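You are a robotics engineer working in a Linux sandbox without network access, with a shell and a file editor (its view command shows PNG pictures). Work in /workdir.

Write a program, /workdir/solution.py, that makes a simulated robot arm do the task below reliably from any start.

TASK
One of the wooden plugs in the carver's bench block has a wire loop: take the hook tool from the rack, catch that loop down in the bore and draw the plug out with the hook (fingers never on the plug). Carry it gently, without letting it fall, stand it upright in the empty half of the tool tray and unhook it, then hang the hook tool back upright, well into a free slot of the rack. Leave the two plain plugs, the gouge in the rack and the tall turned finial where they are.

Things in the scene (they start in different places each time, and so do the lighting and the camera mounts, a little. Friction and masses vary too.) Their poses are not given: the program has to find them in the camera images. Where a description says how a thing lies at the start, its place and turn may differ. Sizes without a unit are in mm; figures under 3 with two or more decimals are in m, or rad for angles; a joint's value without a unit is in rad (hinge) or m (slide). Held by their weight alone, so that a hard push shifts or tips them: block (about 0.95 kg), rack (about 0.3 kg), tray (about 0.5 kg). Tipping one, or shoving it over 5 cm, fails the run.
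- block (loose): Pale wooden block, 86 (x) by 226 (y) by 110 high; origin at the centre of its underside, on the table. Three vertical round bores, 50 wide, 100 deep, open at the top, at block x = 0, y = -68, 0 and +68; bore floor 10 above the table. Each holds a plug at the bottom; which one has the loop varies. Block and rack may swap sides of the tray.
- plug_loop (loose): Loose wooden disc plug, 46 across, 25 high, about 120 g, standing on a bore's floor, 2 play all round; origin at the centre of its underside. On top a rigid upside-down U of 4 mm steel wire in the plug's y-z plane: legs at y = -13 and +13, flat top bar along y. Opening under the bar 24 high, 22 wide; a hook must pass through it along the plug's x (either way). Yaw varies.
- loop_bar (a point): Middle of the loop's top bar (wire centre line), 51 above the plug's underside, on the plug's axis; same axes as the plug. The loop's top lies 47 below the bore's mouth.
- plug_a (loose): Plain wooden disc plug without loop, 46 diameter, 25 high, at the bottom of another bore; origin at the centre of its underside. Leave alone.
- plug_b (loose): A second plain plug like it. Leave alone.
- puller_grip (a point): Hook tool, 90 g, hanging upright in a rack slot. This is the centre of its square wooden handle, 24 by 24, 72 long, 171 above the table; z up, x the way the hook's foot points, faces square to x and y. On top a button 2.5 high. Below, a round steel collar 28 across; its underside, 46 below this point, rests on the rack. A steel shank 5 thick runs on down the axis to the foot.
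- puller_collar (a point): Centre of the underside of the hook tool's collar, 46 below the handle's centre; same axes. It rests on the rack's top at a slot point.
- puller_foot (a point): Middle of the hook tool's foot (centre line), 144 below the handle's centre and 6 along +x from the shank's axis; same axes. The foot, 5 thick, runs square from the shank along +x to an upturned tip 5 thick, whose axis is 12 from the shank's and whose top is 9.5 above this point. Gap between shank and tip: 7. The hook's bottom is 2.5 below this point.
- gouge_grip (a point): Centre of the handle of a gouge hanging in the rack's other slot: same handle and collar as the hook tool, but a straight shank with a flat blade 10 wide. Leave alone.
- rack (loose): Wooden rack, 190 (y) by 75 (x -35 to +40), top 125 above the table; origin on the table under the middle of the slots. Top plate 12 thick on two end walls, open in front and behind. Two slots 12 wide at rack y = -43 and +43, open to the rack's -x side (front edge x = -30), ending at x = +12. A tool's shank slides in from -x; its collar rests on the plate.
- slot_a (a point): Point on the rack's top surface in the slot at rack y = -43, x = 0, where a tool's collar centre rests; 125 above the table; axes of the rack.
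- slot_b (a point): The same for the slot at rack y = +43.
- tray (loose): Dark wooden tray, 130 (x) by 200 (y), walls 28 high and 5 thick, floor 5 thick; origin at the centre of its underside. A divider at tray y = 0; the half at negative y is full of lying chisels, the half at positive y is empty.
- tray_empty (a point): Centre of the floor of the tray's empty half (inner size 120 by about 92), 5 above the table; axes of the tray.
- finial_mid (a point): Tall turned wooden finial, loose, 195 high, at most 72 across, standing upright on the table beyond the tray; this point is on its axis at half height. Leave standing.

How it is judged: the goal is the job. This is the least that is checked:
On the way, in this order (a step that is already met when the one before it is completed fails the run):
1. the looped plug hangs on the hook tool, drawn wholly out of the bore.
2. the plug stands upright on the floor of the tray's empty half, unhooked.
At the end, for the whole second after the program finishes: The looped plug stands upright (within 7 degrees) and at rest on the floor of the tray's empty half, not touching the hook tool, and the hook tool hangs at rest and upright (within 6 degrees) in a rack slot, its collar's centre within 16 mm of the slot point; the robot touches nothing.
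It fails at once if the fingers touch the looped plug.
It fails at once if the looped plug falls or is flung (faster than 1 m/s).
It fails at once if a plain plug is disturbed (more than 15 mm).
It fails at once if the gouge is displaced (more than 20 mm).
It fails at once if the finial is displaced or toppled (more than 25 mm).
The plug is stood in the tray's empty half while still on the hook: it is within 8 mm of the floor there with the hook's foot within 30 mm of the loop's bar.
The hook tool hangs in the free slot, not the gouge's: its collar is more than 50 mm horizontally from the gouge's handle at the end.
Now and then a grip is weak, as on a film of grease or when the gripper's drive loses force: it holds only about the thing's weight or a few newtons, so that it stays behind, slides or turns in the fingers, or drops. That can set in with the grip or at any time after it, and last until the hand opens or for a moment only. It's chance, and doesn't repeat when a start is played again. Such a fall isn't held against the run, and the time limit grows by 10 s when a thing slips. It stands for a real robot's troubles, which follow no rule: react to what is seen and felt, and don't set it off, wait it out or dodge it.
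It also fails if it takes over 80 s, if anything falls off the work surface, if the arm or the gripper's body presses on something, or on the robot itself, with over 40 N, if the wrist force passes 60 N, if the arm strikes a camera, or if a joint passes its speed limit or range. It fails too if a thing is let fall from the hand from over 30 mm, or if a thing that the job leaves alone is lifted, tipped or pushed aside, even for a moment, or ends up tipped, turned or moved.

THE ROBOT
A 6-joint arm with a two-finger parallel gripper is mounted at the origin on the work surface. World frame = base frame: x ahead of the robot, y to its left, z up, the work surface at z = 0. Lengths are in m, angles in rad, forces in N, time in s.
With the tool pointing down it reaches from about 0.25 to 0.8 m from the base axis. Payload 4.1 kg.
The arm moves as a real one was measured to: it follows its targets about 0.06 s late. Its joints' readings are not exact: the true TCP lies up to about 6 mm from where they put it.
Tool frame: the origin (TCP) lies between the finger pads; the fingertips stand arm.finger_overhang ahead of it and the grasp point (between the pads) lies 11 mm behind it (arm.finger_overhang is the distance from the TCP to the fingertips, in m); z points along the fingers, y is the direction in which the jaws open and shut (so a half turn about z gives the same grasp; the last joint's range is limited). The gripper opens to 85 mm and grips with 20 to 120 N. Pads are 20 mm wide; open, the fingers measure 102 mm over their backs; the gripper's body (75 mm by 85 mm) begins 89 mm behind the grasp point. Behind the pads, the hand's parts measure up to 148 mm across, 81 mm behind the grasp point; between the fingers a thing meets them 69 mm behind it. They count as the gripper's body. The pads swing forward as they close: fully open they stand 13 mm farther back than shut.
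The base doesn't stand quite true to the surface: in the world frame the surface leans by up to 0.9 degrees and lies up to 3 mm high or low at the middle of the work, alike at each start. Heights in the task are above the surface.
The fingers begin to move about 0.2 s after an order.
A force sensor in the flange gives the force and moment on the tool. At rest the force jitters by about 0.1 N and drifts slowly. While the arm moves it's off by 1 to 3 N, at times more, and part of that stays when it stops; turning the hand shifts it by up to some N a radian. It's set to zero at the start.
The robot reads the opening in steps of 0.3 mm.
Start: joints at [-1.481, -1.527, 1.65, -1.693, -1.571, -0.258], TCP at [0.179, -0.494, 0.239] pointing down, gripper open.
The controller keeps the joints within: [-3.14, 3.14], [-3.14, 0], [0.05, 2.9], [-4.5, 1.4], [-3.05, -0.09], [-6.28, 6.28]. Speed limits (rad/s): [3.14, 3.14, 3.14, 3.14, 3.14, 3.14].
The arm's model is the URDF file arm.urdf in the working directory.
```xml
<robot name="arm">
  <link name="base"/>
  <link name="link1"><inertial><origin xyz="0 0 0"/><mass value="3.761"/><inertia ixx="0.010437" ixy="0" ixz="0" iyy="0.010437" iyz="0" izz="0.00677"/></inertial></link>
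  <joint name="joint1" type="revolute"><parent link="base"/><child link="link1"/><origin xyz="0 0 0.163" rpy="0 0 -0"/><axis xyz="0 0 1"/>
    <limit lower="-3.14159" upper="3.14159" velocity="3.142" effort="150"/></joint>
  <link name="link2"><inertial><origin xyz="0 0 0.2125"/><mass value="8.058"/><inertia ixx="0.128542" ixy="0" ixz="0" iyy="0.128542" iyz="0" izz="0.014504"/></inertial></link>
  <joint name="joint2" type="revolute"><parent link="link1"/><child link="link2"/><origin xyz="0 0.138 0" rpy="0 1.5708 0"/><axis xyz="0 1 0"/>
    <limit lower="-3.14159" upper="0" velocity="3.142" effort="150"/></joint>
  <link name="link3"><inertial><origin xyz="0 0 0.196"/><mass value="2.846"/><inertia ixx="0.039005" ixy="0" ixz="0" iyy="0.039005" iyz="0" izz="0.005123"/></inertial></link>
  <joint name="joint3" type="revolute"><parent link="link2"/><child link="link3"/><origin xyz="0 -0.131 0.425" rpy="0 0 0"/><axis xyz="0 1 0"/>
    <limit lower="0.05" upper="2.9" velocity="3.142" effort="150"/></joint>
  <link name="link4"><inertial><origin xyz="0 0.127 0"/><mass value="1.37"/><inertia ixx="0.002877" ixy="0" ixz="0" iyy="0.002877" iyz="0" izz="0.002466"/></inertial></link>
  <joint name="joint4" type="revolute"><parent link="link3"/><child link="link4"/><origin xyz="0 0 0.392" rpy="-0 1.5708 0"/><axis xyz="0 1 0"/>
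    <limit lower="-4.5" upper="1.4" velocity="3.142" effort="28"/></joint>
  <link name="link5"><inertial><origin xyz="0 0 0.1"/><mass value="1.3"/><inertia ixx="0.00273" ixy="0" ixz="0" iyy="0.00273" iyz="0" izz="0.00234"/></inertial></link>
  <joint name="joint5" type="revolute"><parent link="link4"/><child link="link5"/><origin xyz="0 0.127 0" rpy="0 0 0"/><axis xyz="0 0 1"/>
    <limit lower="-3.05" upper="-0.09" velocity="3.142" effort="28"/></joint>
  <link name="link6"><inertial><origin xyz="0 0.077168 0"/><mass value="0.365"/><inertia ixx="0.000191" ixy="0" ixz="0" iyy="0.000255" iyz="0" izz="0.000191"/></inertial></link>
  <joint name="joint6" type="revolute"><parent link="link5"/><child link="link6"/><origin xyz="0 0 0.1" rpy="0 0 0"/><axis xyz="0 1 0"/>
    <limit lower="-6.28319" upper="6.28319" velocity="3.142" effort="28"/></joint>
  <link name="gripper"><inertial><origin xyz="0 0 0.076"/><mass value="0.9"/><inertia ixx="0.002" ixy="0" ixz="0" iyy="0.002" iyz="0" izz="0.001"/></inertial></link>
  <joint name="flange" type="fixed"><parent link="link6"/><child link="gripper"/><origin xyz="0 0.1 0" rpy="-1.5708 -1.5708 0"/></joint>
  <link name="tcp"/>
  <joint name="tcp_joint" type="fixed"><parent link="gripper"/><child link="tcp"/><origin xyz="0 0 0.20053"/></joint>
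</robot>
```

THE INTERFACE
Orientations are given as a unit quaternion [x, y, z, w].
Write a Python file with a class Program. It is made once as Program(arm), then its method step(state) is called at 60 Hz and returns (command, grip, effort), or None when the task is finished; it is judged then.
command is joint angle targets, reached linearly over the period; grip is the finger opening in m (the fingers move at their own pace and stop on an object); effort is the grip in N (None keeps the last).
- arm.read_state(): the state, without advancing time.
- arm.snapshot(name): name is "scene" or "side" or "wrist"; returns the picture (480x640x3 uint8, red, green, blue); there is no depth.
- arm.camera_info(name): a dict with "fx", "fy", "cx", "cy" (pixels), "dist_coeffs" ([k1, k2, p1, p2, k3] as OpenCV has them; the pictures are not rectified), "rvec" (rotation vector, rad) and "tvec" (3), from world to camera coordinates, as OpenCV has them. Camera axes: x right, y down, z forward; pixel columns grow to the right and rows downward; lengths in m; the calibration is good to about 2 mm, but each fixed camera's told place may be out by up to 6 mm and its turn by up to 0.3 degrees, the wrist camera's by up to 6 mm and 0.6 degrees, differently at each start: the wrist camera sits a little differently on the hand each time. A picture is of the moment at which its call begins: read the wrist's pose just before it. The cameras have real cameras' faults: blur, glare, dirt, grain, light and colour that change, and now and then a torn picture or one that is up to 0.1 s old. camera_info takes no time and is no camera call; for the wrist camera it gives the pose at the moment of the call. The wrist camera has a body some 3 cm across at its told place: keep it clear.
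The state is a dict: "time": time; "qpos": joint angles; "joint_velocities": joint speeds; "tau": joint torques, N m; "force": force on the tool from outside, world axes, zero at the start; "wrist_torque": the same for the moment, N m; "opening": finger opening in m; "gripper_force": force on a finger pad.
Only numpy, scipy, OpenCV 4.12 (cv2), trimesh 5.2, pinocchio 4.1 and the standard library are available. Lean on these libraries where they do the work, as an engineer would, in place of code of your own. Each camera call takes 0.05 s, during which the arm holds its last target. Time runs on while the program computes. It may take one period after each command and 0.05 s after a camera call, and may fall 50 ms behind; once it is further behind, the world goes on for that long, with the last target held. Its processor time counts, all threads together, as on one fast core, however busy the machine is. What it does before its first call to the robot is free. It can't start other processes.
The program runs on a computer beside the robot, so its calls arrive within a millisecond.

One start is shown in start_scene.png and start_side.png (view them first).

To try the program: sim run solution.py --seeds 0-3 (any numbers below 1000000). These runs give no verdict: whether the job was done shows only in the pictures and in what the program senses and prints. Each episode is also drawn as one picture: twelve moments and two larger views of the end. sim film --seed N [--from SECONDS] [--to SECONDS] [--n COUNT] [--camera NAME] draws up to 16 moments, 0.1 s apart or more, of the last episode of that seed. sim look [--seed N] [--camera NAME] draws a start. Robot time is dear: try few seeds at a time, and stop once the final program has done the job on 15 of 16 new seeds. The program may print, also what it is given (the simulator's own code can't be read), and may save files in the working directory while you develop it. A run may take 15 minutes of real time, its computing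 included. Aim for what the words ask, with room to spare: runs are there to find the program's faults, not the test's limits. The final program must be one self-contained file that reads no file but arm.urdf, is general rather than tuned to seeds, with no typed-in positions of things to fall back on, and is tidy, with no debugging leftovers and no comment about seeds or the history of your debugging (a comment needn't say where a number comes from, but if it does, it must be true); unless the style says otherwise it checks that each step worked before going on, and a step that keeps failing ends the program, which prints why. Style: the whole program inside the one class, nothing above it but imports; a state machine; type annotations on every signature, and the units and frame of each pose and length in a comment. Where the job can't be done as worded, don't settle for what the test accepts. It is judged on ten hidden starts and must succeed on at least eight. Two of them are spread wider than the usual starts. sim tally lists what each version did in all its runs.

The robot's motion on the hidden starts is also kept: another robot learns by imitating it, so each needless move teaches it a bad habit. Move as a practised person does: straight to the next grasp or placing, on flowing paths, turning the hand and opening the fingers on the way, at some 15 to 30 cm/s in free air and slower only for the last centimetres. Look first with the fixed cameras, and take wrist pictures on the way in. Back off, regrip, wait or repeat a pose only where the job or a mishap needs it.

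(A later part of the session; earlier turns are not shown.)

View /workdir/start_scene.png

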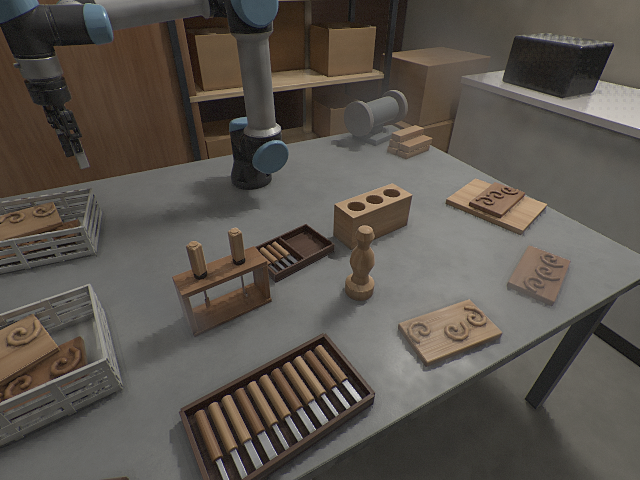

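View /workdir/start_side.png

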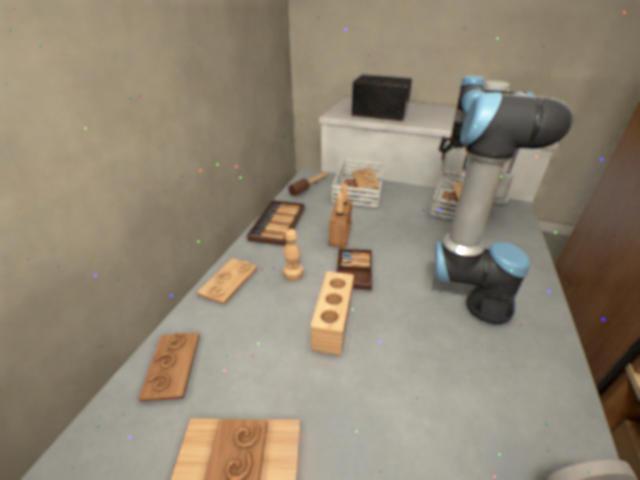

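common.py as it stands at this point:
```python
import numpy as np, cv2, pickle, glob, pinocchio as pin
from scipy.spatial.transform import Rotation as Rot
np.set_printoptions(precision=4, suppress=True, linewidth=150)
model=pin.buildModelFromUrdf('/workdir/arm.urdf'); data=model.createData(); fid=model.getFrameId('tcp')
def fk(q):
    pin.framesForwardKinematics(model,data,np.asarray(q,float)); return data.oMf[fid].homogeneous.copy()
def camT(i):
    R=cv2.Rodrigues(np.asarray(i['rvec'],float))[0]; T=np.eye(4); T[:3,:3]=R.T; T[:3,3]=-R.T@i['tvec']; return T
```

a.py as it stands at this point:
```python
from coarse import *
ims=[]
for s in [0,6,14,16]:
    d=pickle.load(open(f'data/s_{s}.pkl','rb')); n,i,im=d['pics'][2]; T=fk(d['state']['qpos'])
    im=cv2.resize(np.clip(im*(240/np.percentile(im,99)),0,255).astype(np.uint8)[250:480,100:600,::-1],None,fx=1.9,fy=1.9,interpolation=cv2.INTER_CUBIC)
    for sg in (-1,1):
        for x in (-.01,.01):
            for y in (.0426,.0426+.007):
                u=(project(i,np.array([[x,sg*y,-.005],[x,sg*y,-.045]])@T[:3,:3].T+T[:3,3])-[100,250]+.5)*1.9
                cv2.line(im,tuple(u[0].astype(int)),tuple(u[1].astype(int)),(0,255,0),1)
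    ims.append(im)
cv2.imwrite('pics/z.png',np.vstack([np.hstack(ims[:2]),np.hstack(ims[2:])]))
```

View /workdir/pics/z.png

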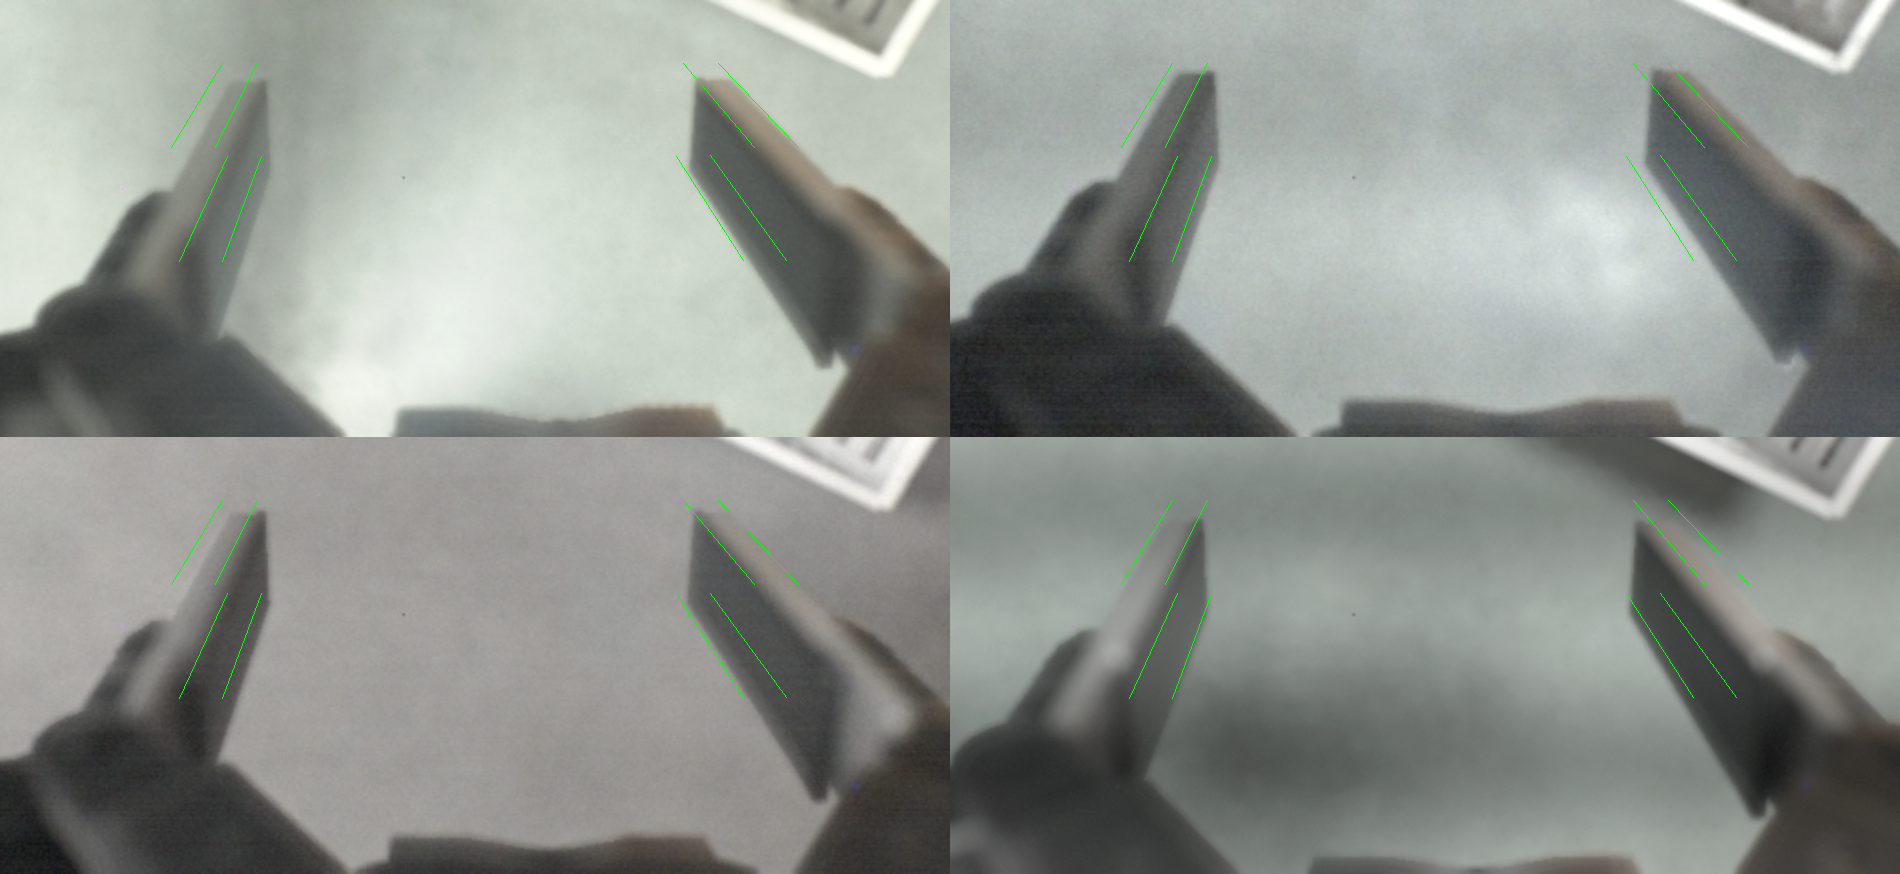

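```bash
cd /workdir; cat > core.py <<'E'
from dataclasses import dataclass
from typing import Any, Callable, Generator, Optional, Sequence

import cv2
import numpy as np
import pinocchio as pin
from scipy import fft
from scipy.ndimage import maximum_filter1d
from scipy.spatial.transform import Rotation


class Program:
    @dataclass
    class View:
        image: np.ndarray
        pose: np.ndarray
        matrix: np.ndarray
        distortion: np.ndarray
        hand: Optional[np.ndarray] = None
        clear: Optional[np.ndarray] = None

    @dataclass
    class Shape:
        edges: np.ndarray
        solids: np.ndarray

    def __init__(self, arm: Any) -> None:
        self.arm = arm
        self.random = np.random.default_rng(0)
        self.build_shapes()

    @staticmethod
    def frame(position: Sequence[float] = (0, 0, 0), turn: Sequence[float] = (0, 0, 0)) -> np.ndarray:
        pose = np.eye(4)
        pose[:3, :3] = cv2.Rodrigues(np.asarray(turn, float))[0]
        pose[:3, 3] = position
        return pose

    @staticmethod
    def apply(pose: np.ndarray, points: Any) -> np.ndarray:
        return np.asarray(points, float) @ pose[:3, :3].T + pose[:3, 3]

    @staticmethod
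    def line(start: Sequence[float], end: Sequence[float], step: float = 0.006, radius: float = 0.0) -> np.ndarray:
        start, span = np.asarray(start, float), np.subtract(end, start)
        length = np.linalg.norm(span)
        count = max(1, round(length / step))
        points = start + np.outer((np.arange(count) + 0.5) / count, span)
        return np.vstack([np.c_[points, np.tile([*span / length, r], (count, 1))] for r in {radius, -radius}])

    @staticmethod
    def ring(centre: Sequence[float], radius: float, count: int) -> np.ndarray:
        angle = np.arange(count) * 2 * np.pi / count
        c, s, zero = np.cos(angle), np.sin(angle), np.zeros(count)
        return np.c_[np.add(centre, radius * np.c_[c, s, zero]), -s, c, zero, zero]

    def outline(self, x: Sequence[float], y: Sequence[float], z: float, step: float = 0.006) -> np.ndarray:
        corners = [(x[0], y[0], z), (x[1], y[0], z), (x[1], y[1], z), (x[0], y[1], z)]
        return np.vstack([self.line(corners[k - 1], corners[k], step) for k in range(4)])

    def posts(self, x: Sequence[float], y: Sequence[float], z: Sequence[float], step: float = 0.008) -> np.ndarray:
        return np.vstack([self.line((a, b, z[0]), (a, b, z[1]), step) for a in x for b in y])

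    def build_shapes(self) -> None:
        x, y = (-0.043, 0.043), (-0.113, 0.113)
        self.block_shape = self.Shape(
            np.vstack([self.outline(x, y, 0.11), self.outline(x, y, 0.0, 0.015), self.posts(x, y, (0, 0.11), 0.015)]
                      + [self.ring((0, b, 0.11), 0.025, 24) for b in (-0.068, 0, 0.068)]),
            np.array([[x, y, (0, 0.11)]]))
        x, y, base = (-0.03, 0.04), (-0.095, 0.095), (-0.035, 0.04)
        h = (-0.012, 0.012)
        self.rack_shape = self.Shape(
            np.vstack([self.outline(x, y, 0.125), self.outline(base, y, 0.0, 0.008), self.posts(x, y, (0.006, 0.125)),
                       self.posts(x, (-0.083, 0.083), (0.006, 0.113), 0.012)]
                      + [self.line((a, -0.083, z), (a, 0.083, z), 0.012) for a, z in
                         ((-0.03, 0.113), (0.04, 0.113), (-0.035, 0.006), (0.04, 0.006))]),
            np.array([[x, y, (0.113, 0.125)], [base, y, (0, 0.006)], [x, (-0.095, -0.083), (0, 0.125)],
                      [x, (0.083, 0.095), (0, 0.125)], [h, (-0.055, -0.031), (0.125, 0.207)],
                      [h, (0.031, 0.055), (0.125, 0.207)]]))
        self.full_rack_shape = self.Shape(
            np.vstack([self.rack_shape.edges] + [self.line((0, s, 0.135), (0, s, 0.207), 0.006, 0.0135) for s in (-0.043, 0.043)]),
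            self.rack_shape.solids[:4])
        x, y = (-0.065, 0.065), (-0.1, 0.1)
        self.tray_shape = self.Shape(
            np.vstack([self.outline(x, y, 0.028), self.outline(x, y, 0.0), self.posts(x, y, (0, 0.028))]),
            np.array([[x, y, (0, 0.028)]]))
        y, z, t = 0.0426, -0.005, 0.006
        self.finger_shape = self.Shape(np.vstack([e for s in (-1, 1) for e in (
            self.line((-0.009, s * y, z), (0.009, s * y, z), 0.001),
            self.line((0.01, s * (y + 0.001), z), (0.01, s * (y + t - 0.001), z), 0.0005),
            self.line((-0.01, s * y, z - 0.003), (-0.01, s * y, z - 0.05), 0.002),
            self.line((0.01, s * (y + t), z - 0.003), (0.01, s * (y + t), z - 0.035), 0.003))]), np.zeros((0, 3, 2)))

    def project(self, view: View, points: np.ndarray) -> np.ndarray:
        local = self.apply(np.linalg.inv(view.pose), points)
        flat = local[..., :2] / np.maximum(local[..., 2:], 0.02)
        x, y = flat[..., 0], flat[..., 1]
        k1, k2, p1, p2, k3 = view.distortion
        r = np.minimum(x * x + y * y, 1.5)
        gain = 1 + r * (k1 + r * (k2 + r * k3))
        bent = np.stack([x * gain + 2 * p1 * x * y + p2 * (r + 2 * x * x), y * gain + 2 * p2 * x * y + p1 * (r + 2 * y * y)], -1)
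        return bent * np.diag(view.matrix)[:2] + view.matrix[:2, 2]

    @staticmethod
    def sample(image: np.ndarray, pixels: np.ndarray) -> np.ndarray:
        return cv2.remap(image, pixels.astype(np.float32), None, cv2.INTER_LINEAR, borderMode=cv2.BORDER_REPLICATE)

    @staticmethod
    def hidden(points: np.ndarray, eye: np.ndarray, solids: np.ndarray) -> np.ndarray:
        ray = (eye - points)[:, None, :, None] + 1e-9
        cuts = (solids + (0.0004, -0.0004) - points[:, None, :, None]) / ray
        enter, leave = cuts.min(3).max(2), cuts.max(3).min(2)
        return ((enter < leave) & (leave > 0)).any(1)

    def edge_profiles(self, view: View, shape: Shape, pose: np.ndarray, reach: int) -> tuple:
        eye = self.apply(np.linalg.inv(pose), view.pose[:3, 3])
        points, along, radius = shape.edges[:, :3], shape.edges[:, 3:6], shape.edges[:, 6:]
        side = np.cross(along, eye - points)
        points = points + radius * side / np.linalg.norm(side, axis=1, keepdims=True)
        step = 1e-4
        moved = self.project(view, self.apply(pose, points[:, None] + step * np.vstack([np.zeros(3), np.eye(3)])))
        pixels, slope = moved[:, 0], (moved[:, 1:] - moved[:, :1]) / step
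        tangent = np.einsum('nk,nkd->nd', along, slope)
        tangent /= np.linalg.norm(tangent, axis=1, keepdims=True) + 1e-9
        normal = tangent[:, ::-1] * (1, -1)
        shift = np.einsum('nkd,nd->nk', slope, normal)
        jacobian = np.c_[shift, np.cross(points, shift)]
        seen = ((pixels > 4) & (pixels < (635, 475))).all(1) & ~self.hidden(points, eye, shape.solids)
        if view.clear is not None:
            seen &= self.sample(view.clear, pixels[None])[0] > 0
        if not seen.any():
            return np.zeros((0, 2 * reach + 1)), np.zeros((0, 6))
        pixels, normal, tangent = pixels[seen], normal[seen], tangent[seen]
        comb = pixels[:, None] + np.arange(-reach - 1, reach + 2)[:, None] * normal[:, None]
        colour = sum(self.sample(view.image, comb + k * tangent[:, None]) for k in (-2, 0, 2)) / 3
        change = colour[:, 2:] - colour[:, :-2]
        level = colour.mean((1, 2))[:, None]
        warmth = (colour[..., 0] - colour[..., 2])
        strength = np.hypot(change.mean(2), 1.5 * (change[..., 0] - change[..., 2])) / (level + 0.15)
        self.dbg = (pixels, normal)
        return strength, jacobian[seen]

    def fit(self, views: Sequence[View], shape: Shape, pose: np.ndarray, spread: Sequence[float], tries: int = 1500) -> tuple:
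        spread = np.asarray(spread, float)
        total = np.zeros(6)
        for stage in range(3 if tries else 2):
            searching = tries and stage == 0
            parts = [self.edge_profiles(v, shape, pose, 36 if searching else 4) for v in views]
            strength, jacobian = (np.vstack(p) for p in zip(*parts))
            if len(strength) < 12:
                return pose, 0.0
            jacobian = jacobian * spread
            move = self.search(strength, jacobian, tries) if searching else self.settle(strength, jacobian, total)
            total += move
            pose = pose @ self.frame(*(move * spread).reshape(2, 3))
        centre = strength[:, 3:6].max(1)
        return pose, float(np.mean(centre / (centre + 0.06) * (centre >= 0.9 * strength.max(1))))

    def search(self, strength: np.ndarray, jacobian: np.ndarray, tries: int) -> np.ndarray:
        keep = slice(None, None, 1 + len(strength) // 160)
        strength, jacobian = strength[keep], jacobian[keep].astype(np.float32)
        merit = (strength / (strength + 0.12)).astype(np.float32)
        count, width = merit.shape
        rows = np.arange(count) * width
        scale = np.sqrt((jacobian ** 2).mean(0)) + 1e-6
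        guesses = self.random.standard_normal((tries, 6)) * 1.2
        for slack, jitter in ((5, 2.0), (3, 1.0), (1, 0.5), (1, 0.0)):
            table = maximum_filter1d(merit, slack, axis=1).ravel()
            index = np.clip(guesses.astype(np.float32) @ jacobian.T + width / 2, 0, width - 1).astype(np.int32)
            score = table[index + rows].mean(1) - 0.004 * (guesses ** 2).sum(1)
            best = guesses[np.argsort(-score)[:12]]
            guesses = np.vstack([best, np.repeat(best, 30, 0) + self.random.standard_normal((360, 6)) * np.minimum(jitter / scale, 0.4 * jitter)])
        return best[0]

    @staticmethod
    def settle(strength: np.ndarray, jacobian: np.ndarray, total: np.ndarray) -> np.ndarray:
        rows, reach = np.arange(len(strength)), strength.shape[1] // 2
        peak = strength[:, 1:-1].argmax(1) + 1
        before, top, after = (strength[rows, peak + k] for k in (-1, 0, 1))
        offset = peak - reach + np.clip(0.5 * (before - after) / np.minimum(before - 2 * top + after, -1e-6), -0.5, 0.5)
        trust = top / (top + 0.08) * (top >= np.maximum(before, after))
        move = np.zeros(6)
        for _ in range(4):
            weight = trust / (1 + (offset - jacobian @ move) ** 2)
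            move = np.linalg.solve(jacobian.T @ (weight[:, None] * jacobian) + np.eye(6), jacobian.T @ (weight * offset) - total)
        return move

    def make_view(self, info: dict, picture: np.ndarray) -> View:
        image = cv2.GaussianBlur(picture.astype(np.float32), (5, 5), 0.9)
        image /= np.median(image[::12, ::12]) + 1
        matrix = np.array([[info['fx'], 0, info['cx']], [0, info['fy'], info['cy']], [0, 0, 1]])
        return self.View(image, np.linalg.inv(self.frame(info['tvec'], info['rvec'])), matrix, np.asarray(info['dist_coeffs']))
E
cat > dbg.py <<'E'
from common import *
import time
def show(im): return np.ascontiguousarray(np.clip(im*(235/np.percentile(im,99)),0,255).astype(np.uint8)[:,:,::-1])
def draw(P,im,v,shape,pose,sc=1,col=(0,255,0),off=(0,0)):
    eye=P.apply(np.linalg.inv(pose),v.pose[:3,3]); pts,al,r=shape.edges[:,:3],shape.edges[:,3:6],shape.edges[:,6:7]
    side=np.cross(al,eye-pts); pts=pts+r*side/np.linalg.norm(side,axis=1,keepdims=True)
    pts=pts[~P.hidden(pts,eye,shape.solids)]
    for u in (P.project(v,P.apply(pose,pts))-off+.5)*sc-.5: cv2.circle(im,(int(round(u[0])),int(round(u[1]))),0 if sc<1.5 else 1,col,-1)
def grid(ims,n,f='pics/z.png'):
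    ims=list(ims)
    while len(ims)%n: ims.append(np.zeros_like(ims[0]))
    cv2.imwrite(f,np.vstack([np.hstack(ims[i:i+n]) for i in range(0,len(ims),n)]))
def vec(T): return np.r_[T[:3,3]*1000,np.degrees(Rot.from_matrix(T[:3,:3]).as_euler('xyz'))].round(1)
E
cat > a.py <<'E'
from dbg import *
from core import Program
P=Program(None); ims=[]; A=[]
for s in [0,1,5,6,7,8,9,14,15,16,17,18]:
    d=pickle.load(open(f'data/s_{s}.pkl','rb')); n,i,im=d['pics'][2]; T=fk(d['state']['qpos'])
    v=P.make_view(i,im); t=time.time()
    pose,q=P.fit([v],P.finger_shape,T,[.004]*3+[.006]*3,6000); A.append(vec(np.linalg.inv(T)@pose))
    print(s,A[-1],round(q,2),round(time.time()-t,3))
    im=cv2.resize(show(im)[250:450,150:570],None,fx=1.5,fy=1.5,interpolation=cv2.INTER_CUBIC); draw(P,im,v,P.finger_shape,pose,1.5,off=(150,250)); ims.append(im)
print(np.mean(A,0),np.std(A,0))
grid(ims,3)
E
python3 a.py
```

View /workdir/pics/z.png

```text
0 [-2.5  2.1 -2.6  0.4 -0.2 -0.2] 0.62 0.027
1 [-1.8 -3.6 -1.9  0.1 -0.2 -0.2] 0.71 0.012
5 [ 5.   2.1  1.4 -0.  -0.1  0.2] 0.7 0.015
6 [ 0.3  2.2 -5.3  0.1 -0.2 -0.2] 0.67 0.011
7 [ 0.6 -0.9 -2.6 -0.  -0.2 -0.3] 0.7 0.029
8 [-1.  -1.4 -2.  -0.2 -0.   0.3] 0.59 0.012
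9 [ 0.9  3.1 -2.5 -0.1  0.1 -0. ] 0.62 0.016
14 [-1.8  1.8 -1.9  0.2 -0.  -0.1] 0.65 0.013
15 [ 1.3 -5.  -4.8  0.2 -0.3 -0.2] 0.64 0.013
16 [-2.7 -0.3 -3.9 -0.2 -0.1  0. ] 0.59 0.011
17 [ 4.1 -0.3 -5.1 -0.2 -0.1  0.2] 0.71 0.012
18 [-3.   1.4 -4.9 -0.1  0.   0.2] 0.59 0.011
[-0.05    0.1    -3.0083  0.0167 -0.1083 -0.025 ] [2.4958 2.4024 1.8419 0.1818 0.1115 0.1963]
```

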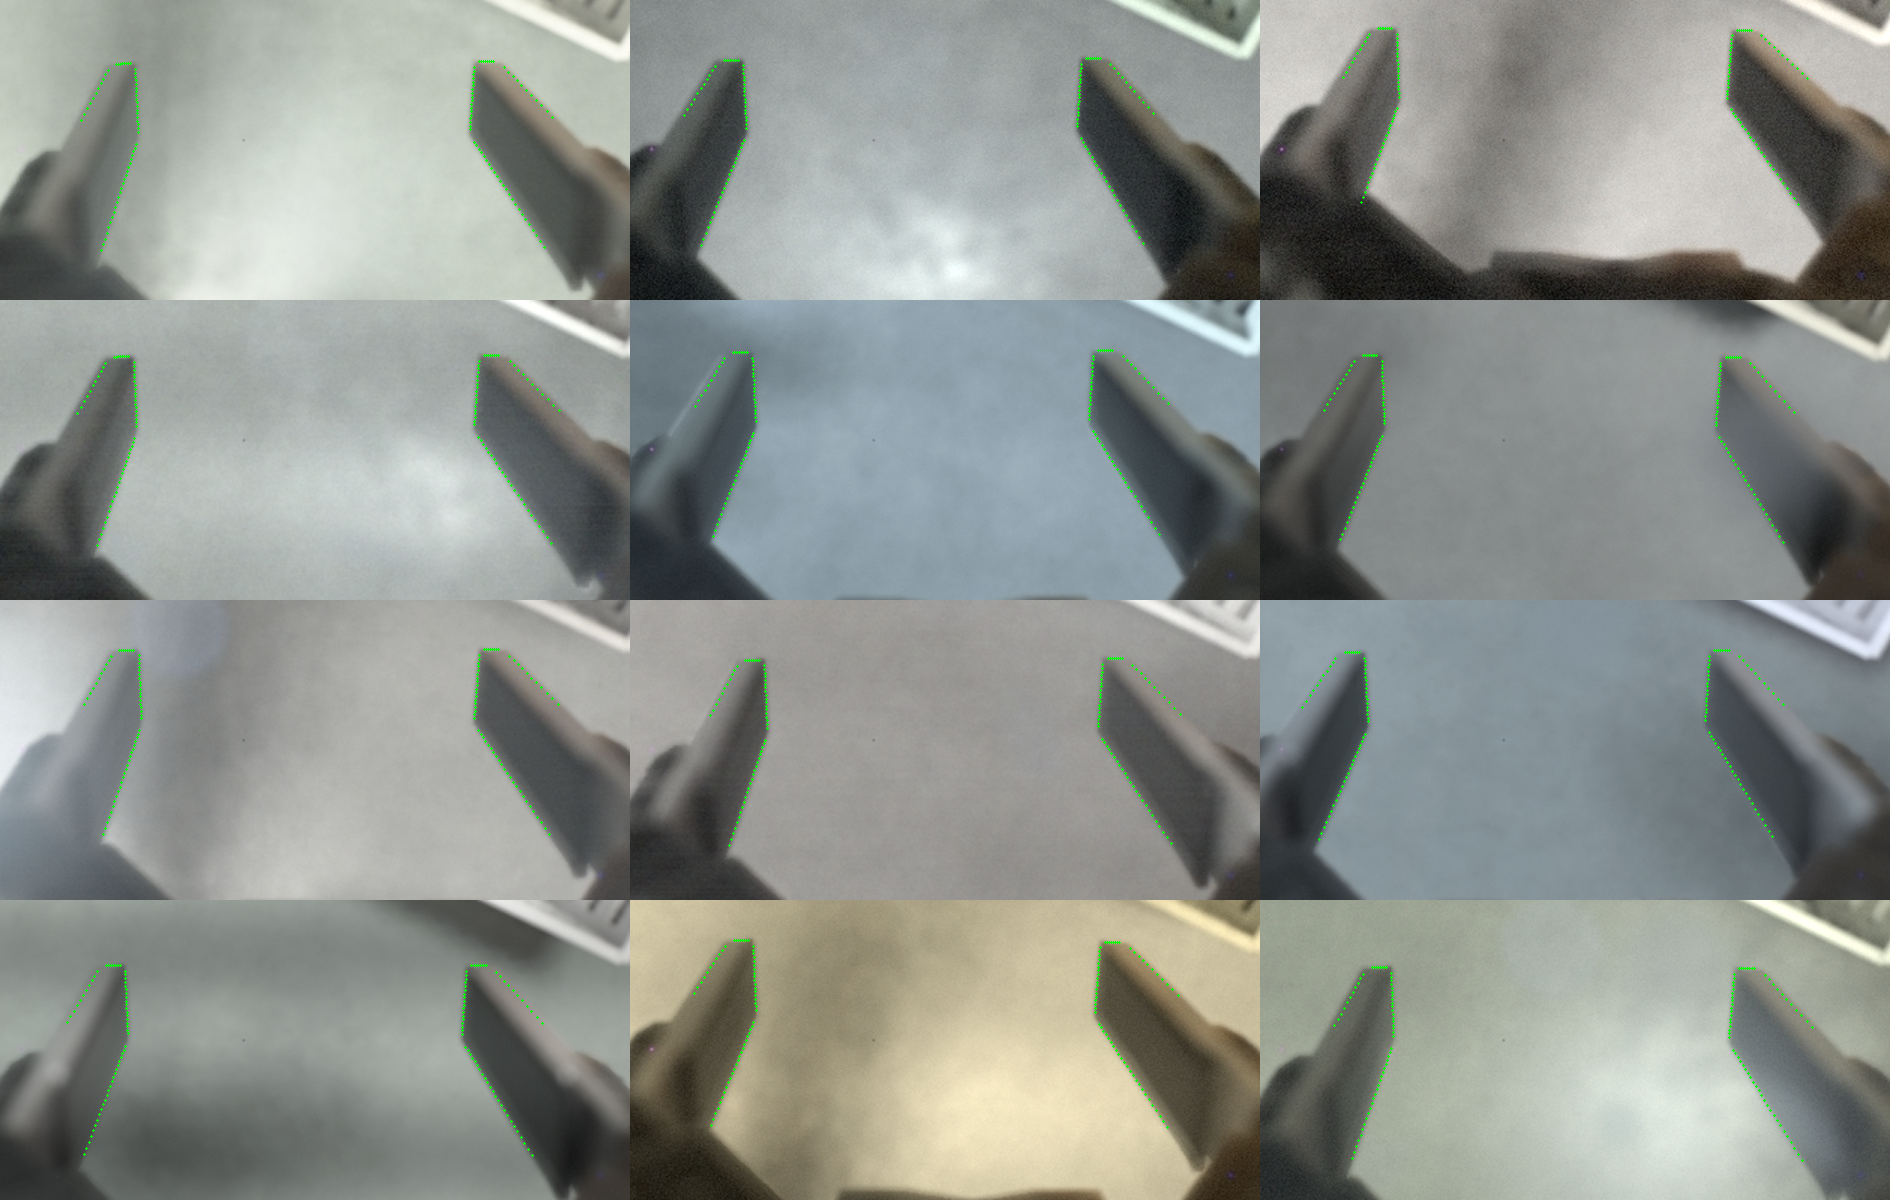

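```bash
cd /workdir; sed -i 's/y, z, t = 0.0426, -0.005, 0.006/y, z, t = 0.0426, -0.005, 0.008/' core.py; cat > a.py <<'E'
from dbg import *
from core import Program
P=Program(None)
for g in (1,2.2):
  def mv(i,im): return P.make_view(i,255*(im/255.)**g)
  A=[];ims=[]
  for s in [0,1,5,6,7,8,9,14,15,16,17,18]:
    d=pickle.load(open(f'data/s_{s}.pkl','rb')); n,i,im=d['pics'][2]; T=fk(d['state']['qpos'])
    pose,q=P.fit([mv(i,im)],P.finger_shape,T,[.004]*3+[.006]*3,6000); A.append(vec(np.linalg.inv(T)@pose))
  print(g,np.mean(A,0),np.std(A,0))
  for f in ['v_5','w_5','v_6','v_7','w_17']:
    d=pickle.load(open(f'data/{f}.pkl','rb')); print(f)
    n,i,im,st=d['pics'][2]; T=fk(st['qpos']); pose,q=P.fit([mv(i,im)],P.finger_shape,T,[.004]*3+[.006]*3,6000)
    D=np.linalg.inv(pose)@T
    for k,(n,i,im,st) in enumerate(d['pics'][3:]):
        if f[0]=='v' and k==0: continue
        v=mv(i,im); T=fk(st['qpos']); v.pose=T@D@np.linalg.inv(T)@v.pose
        o,sh=(d['rack'],P.rack_shape) if k<4 else (d['block'],P.block_shape)
        t=time.time(); pose,q=P.fit([v],sh,P.frame((o[0],o[1],0),(0,0,o[2])),[.007,.007,.004,.008,.008,.04],4000)
        print('  ',k,vec(pose),(P.apply(pose,(0,0,.12))*1000).round(1),round(q,2),round(time.time()-t,3))
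        im=show(im); draw(P,im,v,sh,pose); ims.append(im)
  if g==1: grid(ims[:9]+ims[-3:],3)
E
python3 a.py
```

View /workdir/pics/z.png

```text
1 [-0.2833  0.1167 -2.8167  0.025  -0.1667  0.0167] [2.4815 2.4169 1.847  0.1831 0.1374 0.1951]
v_5
   1 [ 566.4 -339.4  -25.5   -0.1    0.1   13.8] [ 566.6 -339.2   94.5] 0.69 0.013
   2 [ 569.4 -336.    -6.4   -0.1   -0.8   13.8] [ 567.7 -336.1  113.6] 0.51 0.018
   3 [ 568.5 -337.2   -4.2   -0.3   -0.7   13.8] [ 567.  -337.   115.8] 0.55 0.016
   4 [485.1 280.1  -5.7  -0.5  -0.1 -18. ] [485.1 281.2 114.3] 0.8 0.015
   5 [485.8 280.4  -5.2  -0.5  -1.  -18. ] [484.1 282.  114.8] 0.74 0.012
w_5
   0 [ 569.7 -337.6   -6.    -0.1    0.    13.6] [ 569.7 -337.4  114. ] 0.54 0.016
   1 [ 571.2 -337.1   -2.7   -0.    -1.3   13.8] [ 568.6 -337.6  117.3] 0.65 0.019
   2 [ 569.9 -336.7   -2.8   -0.    -1.3   13.8] [ 567.2 -337.4  117.2] 0.53 0.013
   3 [ 570.4 -336.6   -2.7    0.    -1.4   13.9] [ 567.5 -337.3  117.3] 0.59 0.016
v_6
   1 [618.1 187.2 -25.5   0.    0.1 -29.1] [618.2 187.1  94.5] 0.66 0.013
   2 [615.  185.9   5.4   0.   -1.  -28.7] [613.  186.9 125.3] 0.45 0.01
   3 [620.5 187.3  -5.6  -0.1  -0.3 -29. ] [620.  187.8 114.4] 0.48 0.014
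   4 [ 464.1 -200.1   -3.4   -0.4   -0.1   -6.7] [ 464.  -199.2  116.6] 0.71 0.012
   5 [ 463.9 -199.7   -3.8   -0.3   -0.3   -6.7] [ 463.2 -199.1  116.2] 0.63 0.011
v_7
   1 [ 404.1 -258.9   -4.6   -0.    -0.1  -14.8] [ 403.9 -258.8  115.4] 0.45 0.012
   2 [ 413.6 -258.7   -9.5    0.4   -1.   -14.5] [ 411.4 -259.   110.5] 0.47 0.015
   3 [ 410.5 -259.8   -5.5    0.1   -0.6  -14.6] [ 409.3 -259.8  114.4] 0.54 0.014
   4 [615.9 364.   -4.8  -0.2   0.1  13.3] [615.9 364.4 115.2] 0.74 0.011
   5 [616.2 365.2  -5.6   0.2  -0.2  13.3] [615.9 364.6 114.4] 0.75 0.016
w_17
   0 [557.4 327.7  -8.5  -0.2  -1.  -15.2] [555.4 328.6 111.4] 0.58 0.012
   1 [557.9 327.6  -8.   -0.1  -1.1 -15.1] [555.7 328.5 111.9] 0.62 0.015
   2 [556.5 329.1  -8.2   0.   -1.  -15. ] [554.5 329.6 111.8] 0.51 0.013
   3 [557.2 328.6  -8.3  -0.1  -1.  -14.8] [555.2 329.3 111.7] 0.53 0.014
2.2 [-0.4333  0.15   -2.3     0.025  -0.1333  0.0583] [2.4864 2.3789 1.9088 0.192  0.1748 0.21  ]
v_5
   1 [ 566.1 -338.8  -23.6    0.     0.1   13.9] [ 566.3 -338.8   96.4] 0.75 0.016
   2 [ 569.5 -336.8   -0.4    0.2   -1.5   13.9] [ 566.5 -338.   119.6] 0.43 0.017
   3 [ 568.7 -336.8   -2.2   -0.1   -0.7   13.9] [ 567.1 -336.9  117.8] 0.59 0.017
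   4 [485.1 281.1  -6.8  -0.   -0.2 -18. ] [484.8 281.3 113.2] 0.91 0.017
   5 [486.4 280.9  -5.8  -0.2  -1.3 -18. ] [484.  282.2 114.2] 0.85 0.016
w_5
   0 [ 569.1 -337.6   -3.1    0.1   -0.3   13.9] [ 568.6 -337.9  116.9] 0.6 0.021
   1 [ 568.9 -337.2   -2.1    0.3   -0.6   14.1] [ 567.9 -338.1  117.9] 0.66 0.046
   2 [ 567.4 -336.9   -2.4    0.4   -0.4   14.3] [ 566.9 -338.   117.6] 0.47 0.015
   3 [ 567.7 -337.3   -2.4    0.    -0.5   14. ] [ 566.7 -337.6  117.6] 0.54 0.016
v_6
   1 [618.1 187.5 -24.7   0.2   0.1 -29.1] [618.1 187.   95.3] 0.76 0.011
   2 [615.9 185.9   5.6   0.2  -1.3 -28.5] [613.3 186.8 125.5] 0.52 0.012
   3 [620.4 186.8  -4.2  -0.3  -0.4 -28.9] [619.9 187.8 115.8] 0.58 0.011
   4 [ 464.  -199.3   -4.3   -0.2   -0.1   -6.6] [ 463.8 -198.9  115.7] 0.86 0.009
   5 [ 464.4 -199.7   -3.9   -0.2   -0.7   -6.7] [ 463.  -199.   116.1] 0.77 0.011
v_7
   1 [ 404.4 -258.8   -5.     0.1   -0.1  -14.8] [ 404.3 -258.9  115. ] 0.54 0.014
   2 [ 401.6 -259.9    0.4    0.    -0.5  -14.9] [ 400.6 -259.7  120.4] 0.46 0.019
   3 [ 410.7 -259.9   -3.8    0.2   -0.7  -14.5] [ 409.2 -260.   116.2] 0.62 0.014
   4 [616.  364.3  -5.8  -0.1   0.   13.2] [616.1 364.4 114.2] 0.88 0.01
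   5 [616.3 364.9  -5.9   0.   -0.1  13.2] [616.1 364.8 114.1] 0.82 0.012
w_17
   0 [557.4 328.3  -7.4   0.   -1.3 -15.1] [554.8 329.1 112.6] 0.63 0.013
   1 [555.9 328.5  -7.7   0.1  -0.5 -14.9] [554.9 328.5 112.3] 0.57 0.016
   2 [556.3 330.3 -10.5   0.1   0.1 -14.8] [556.5 330.  109.5] 0.51 0.015
   3 [555.5 329.4  -8.1   0.2  -0.6 -14.5] [554.2 329.4 111.9] 0.54 0.017
```

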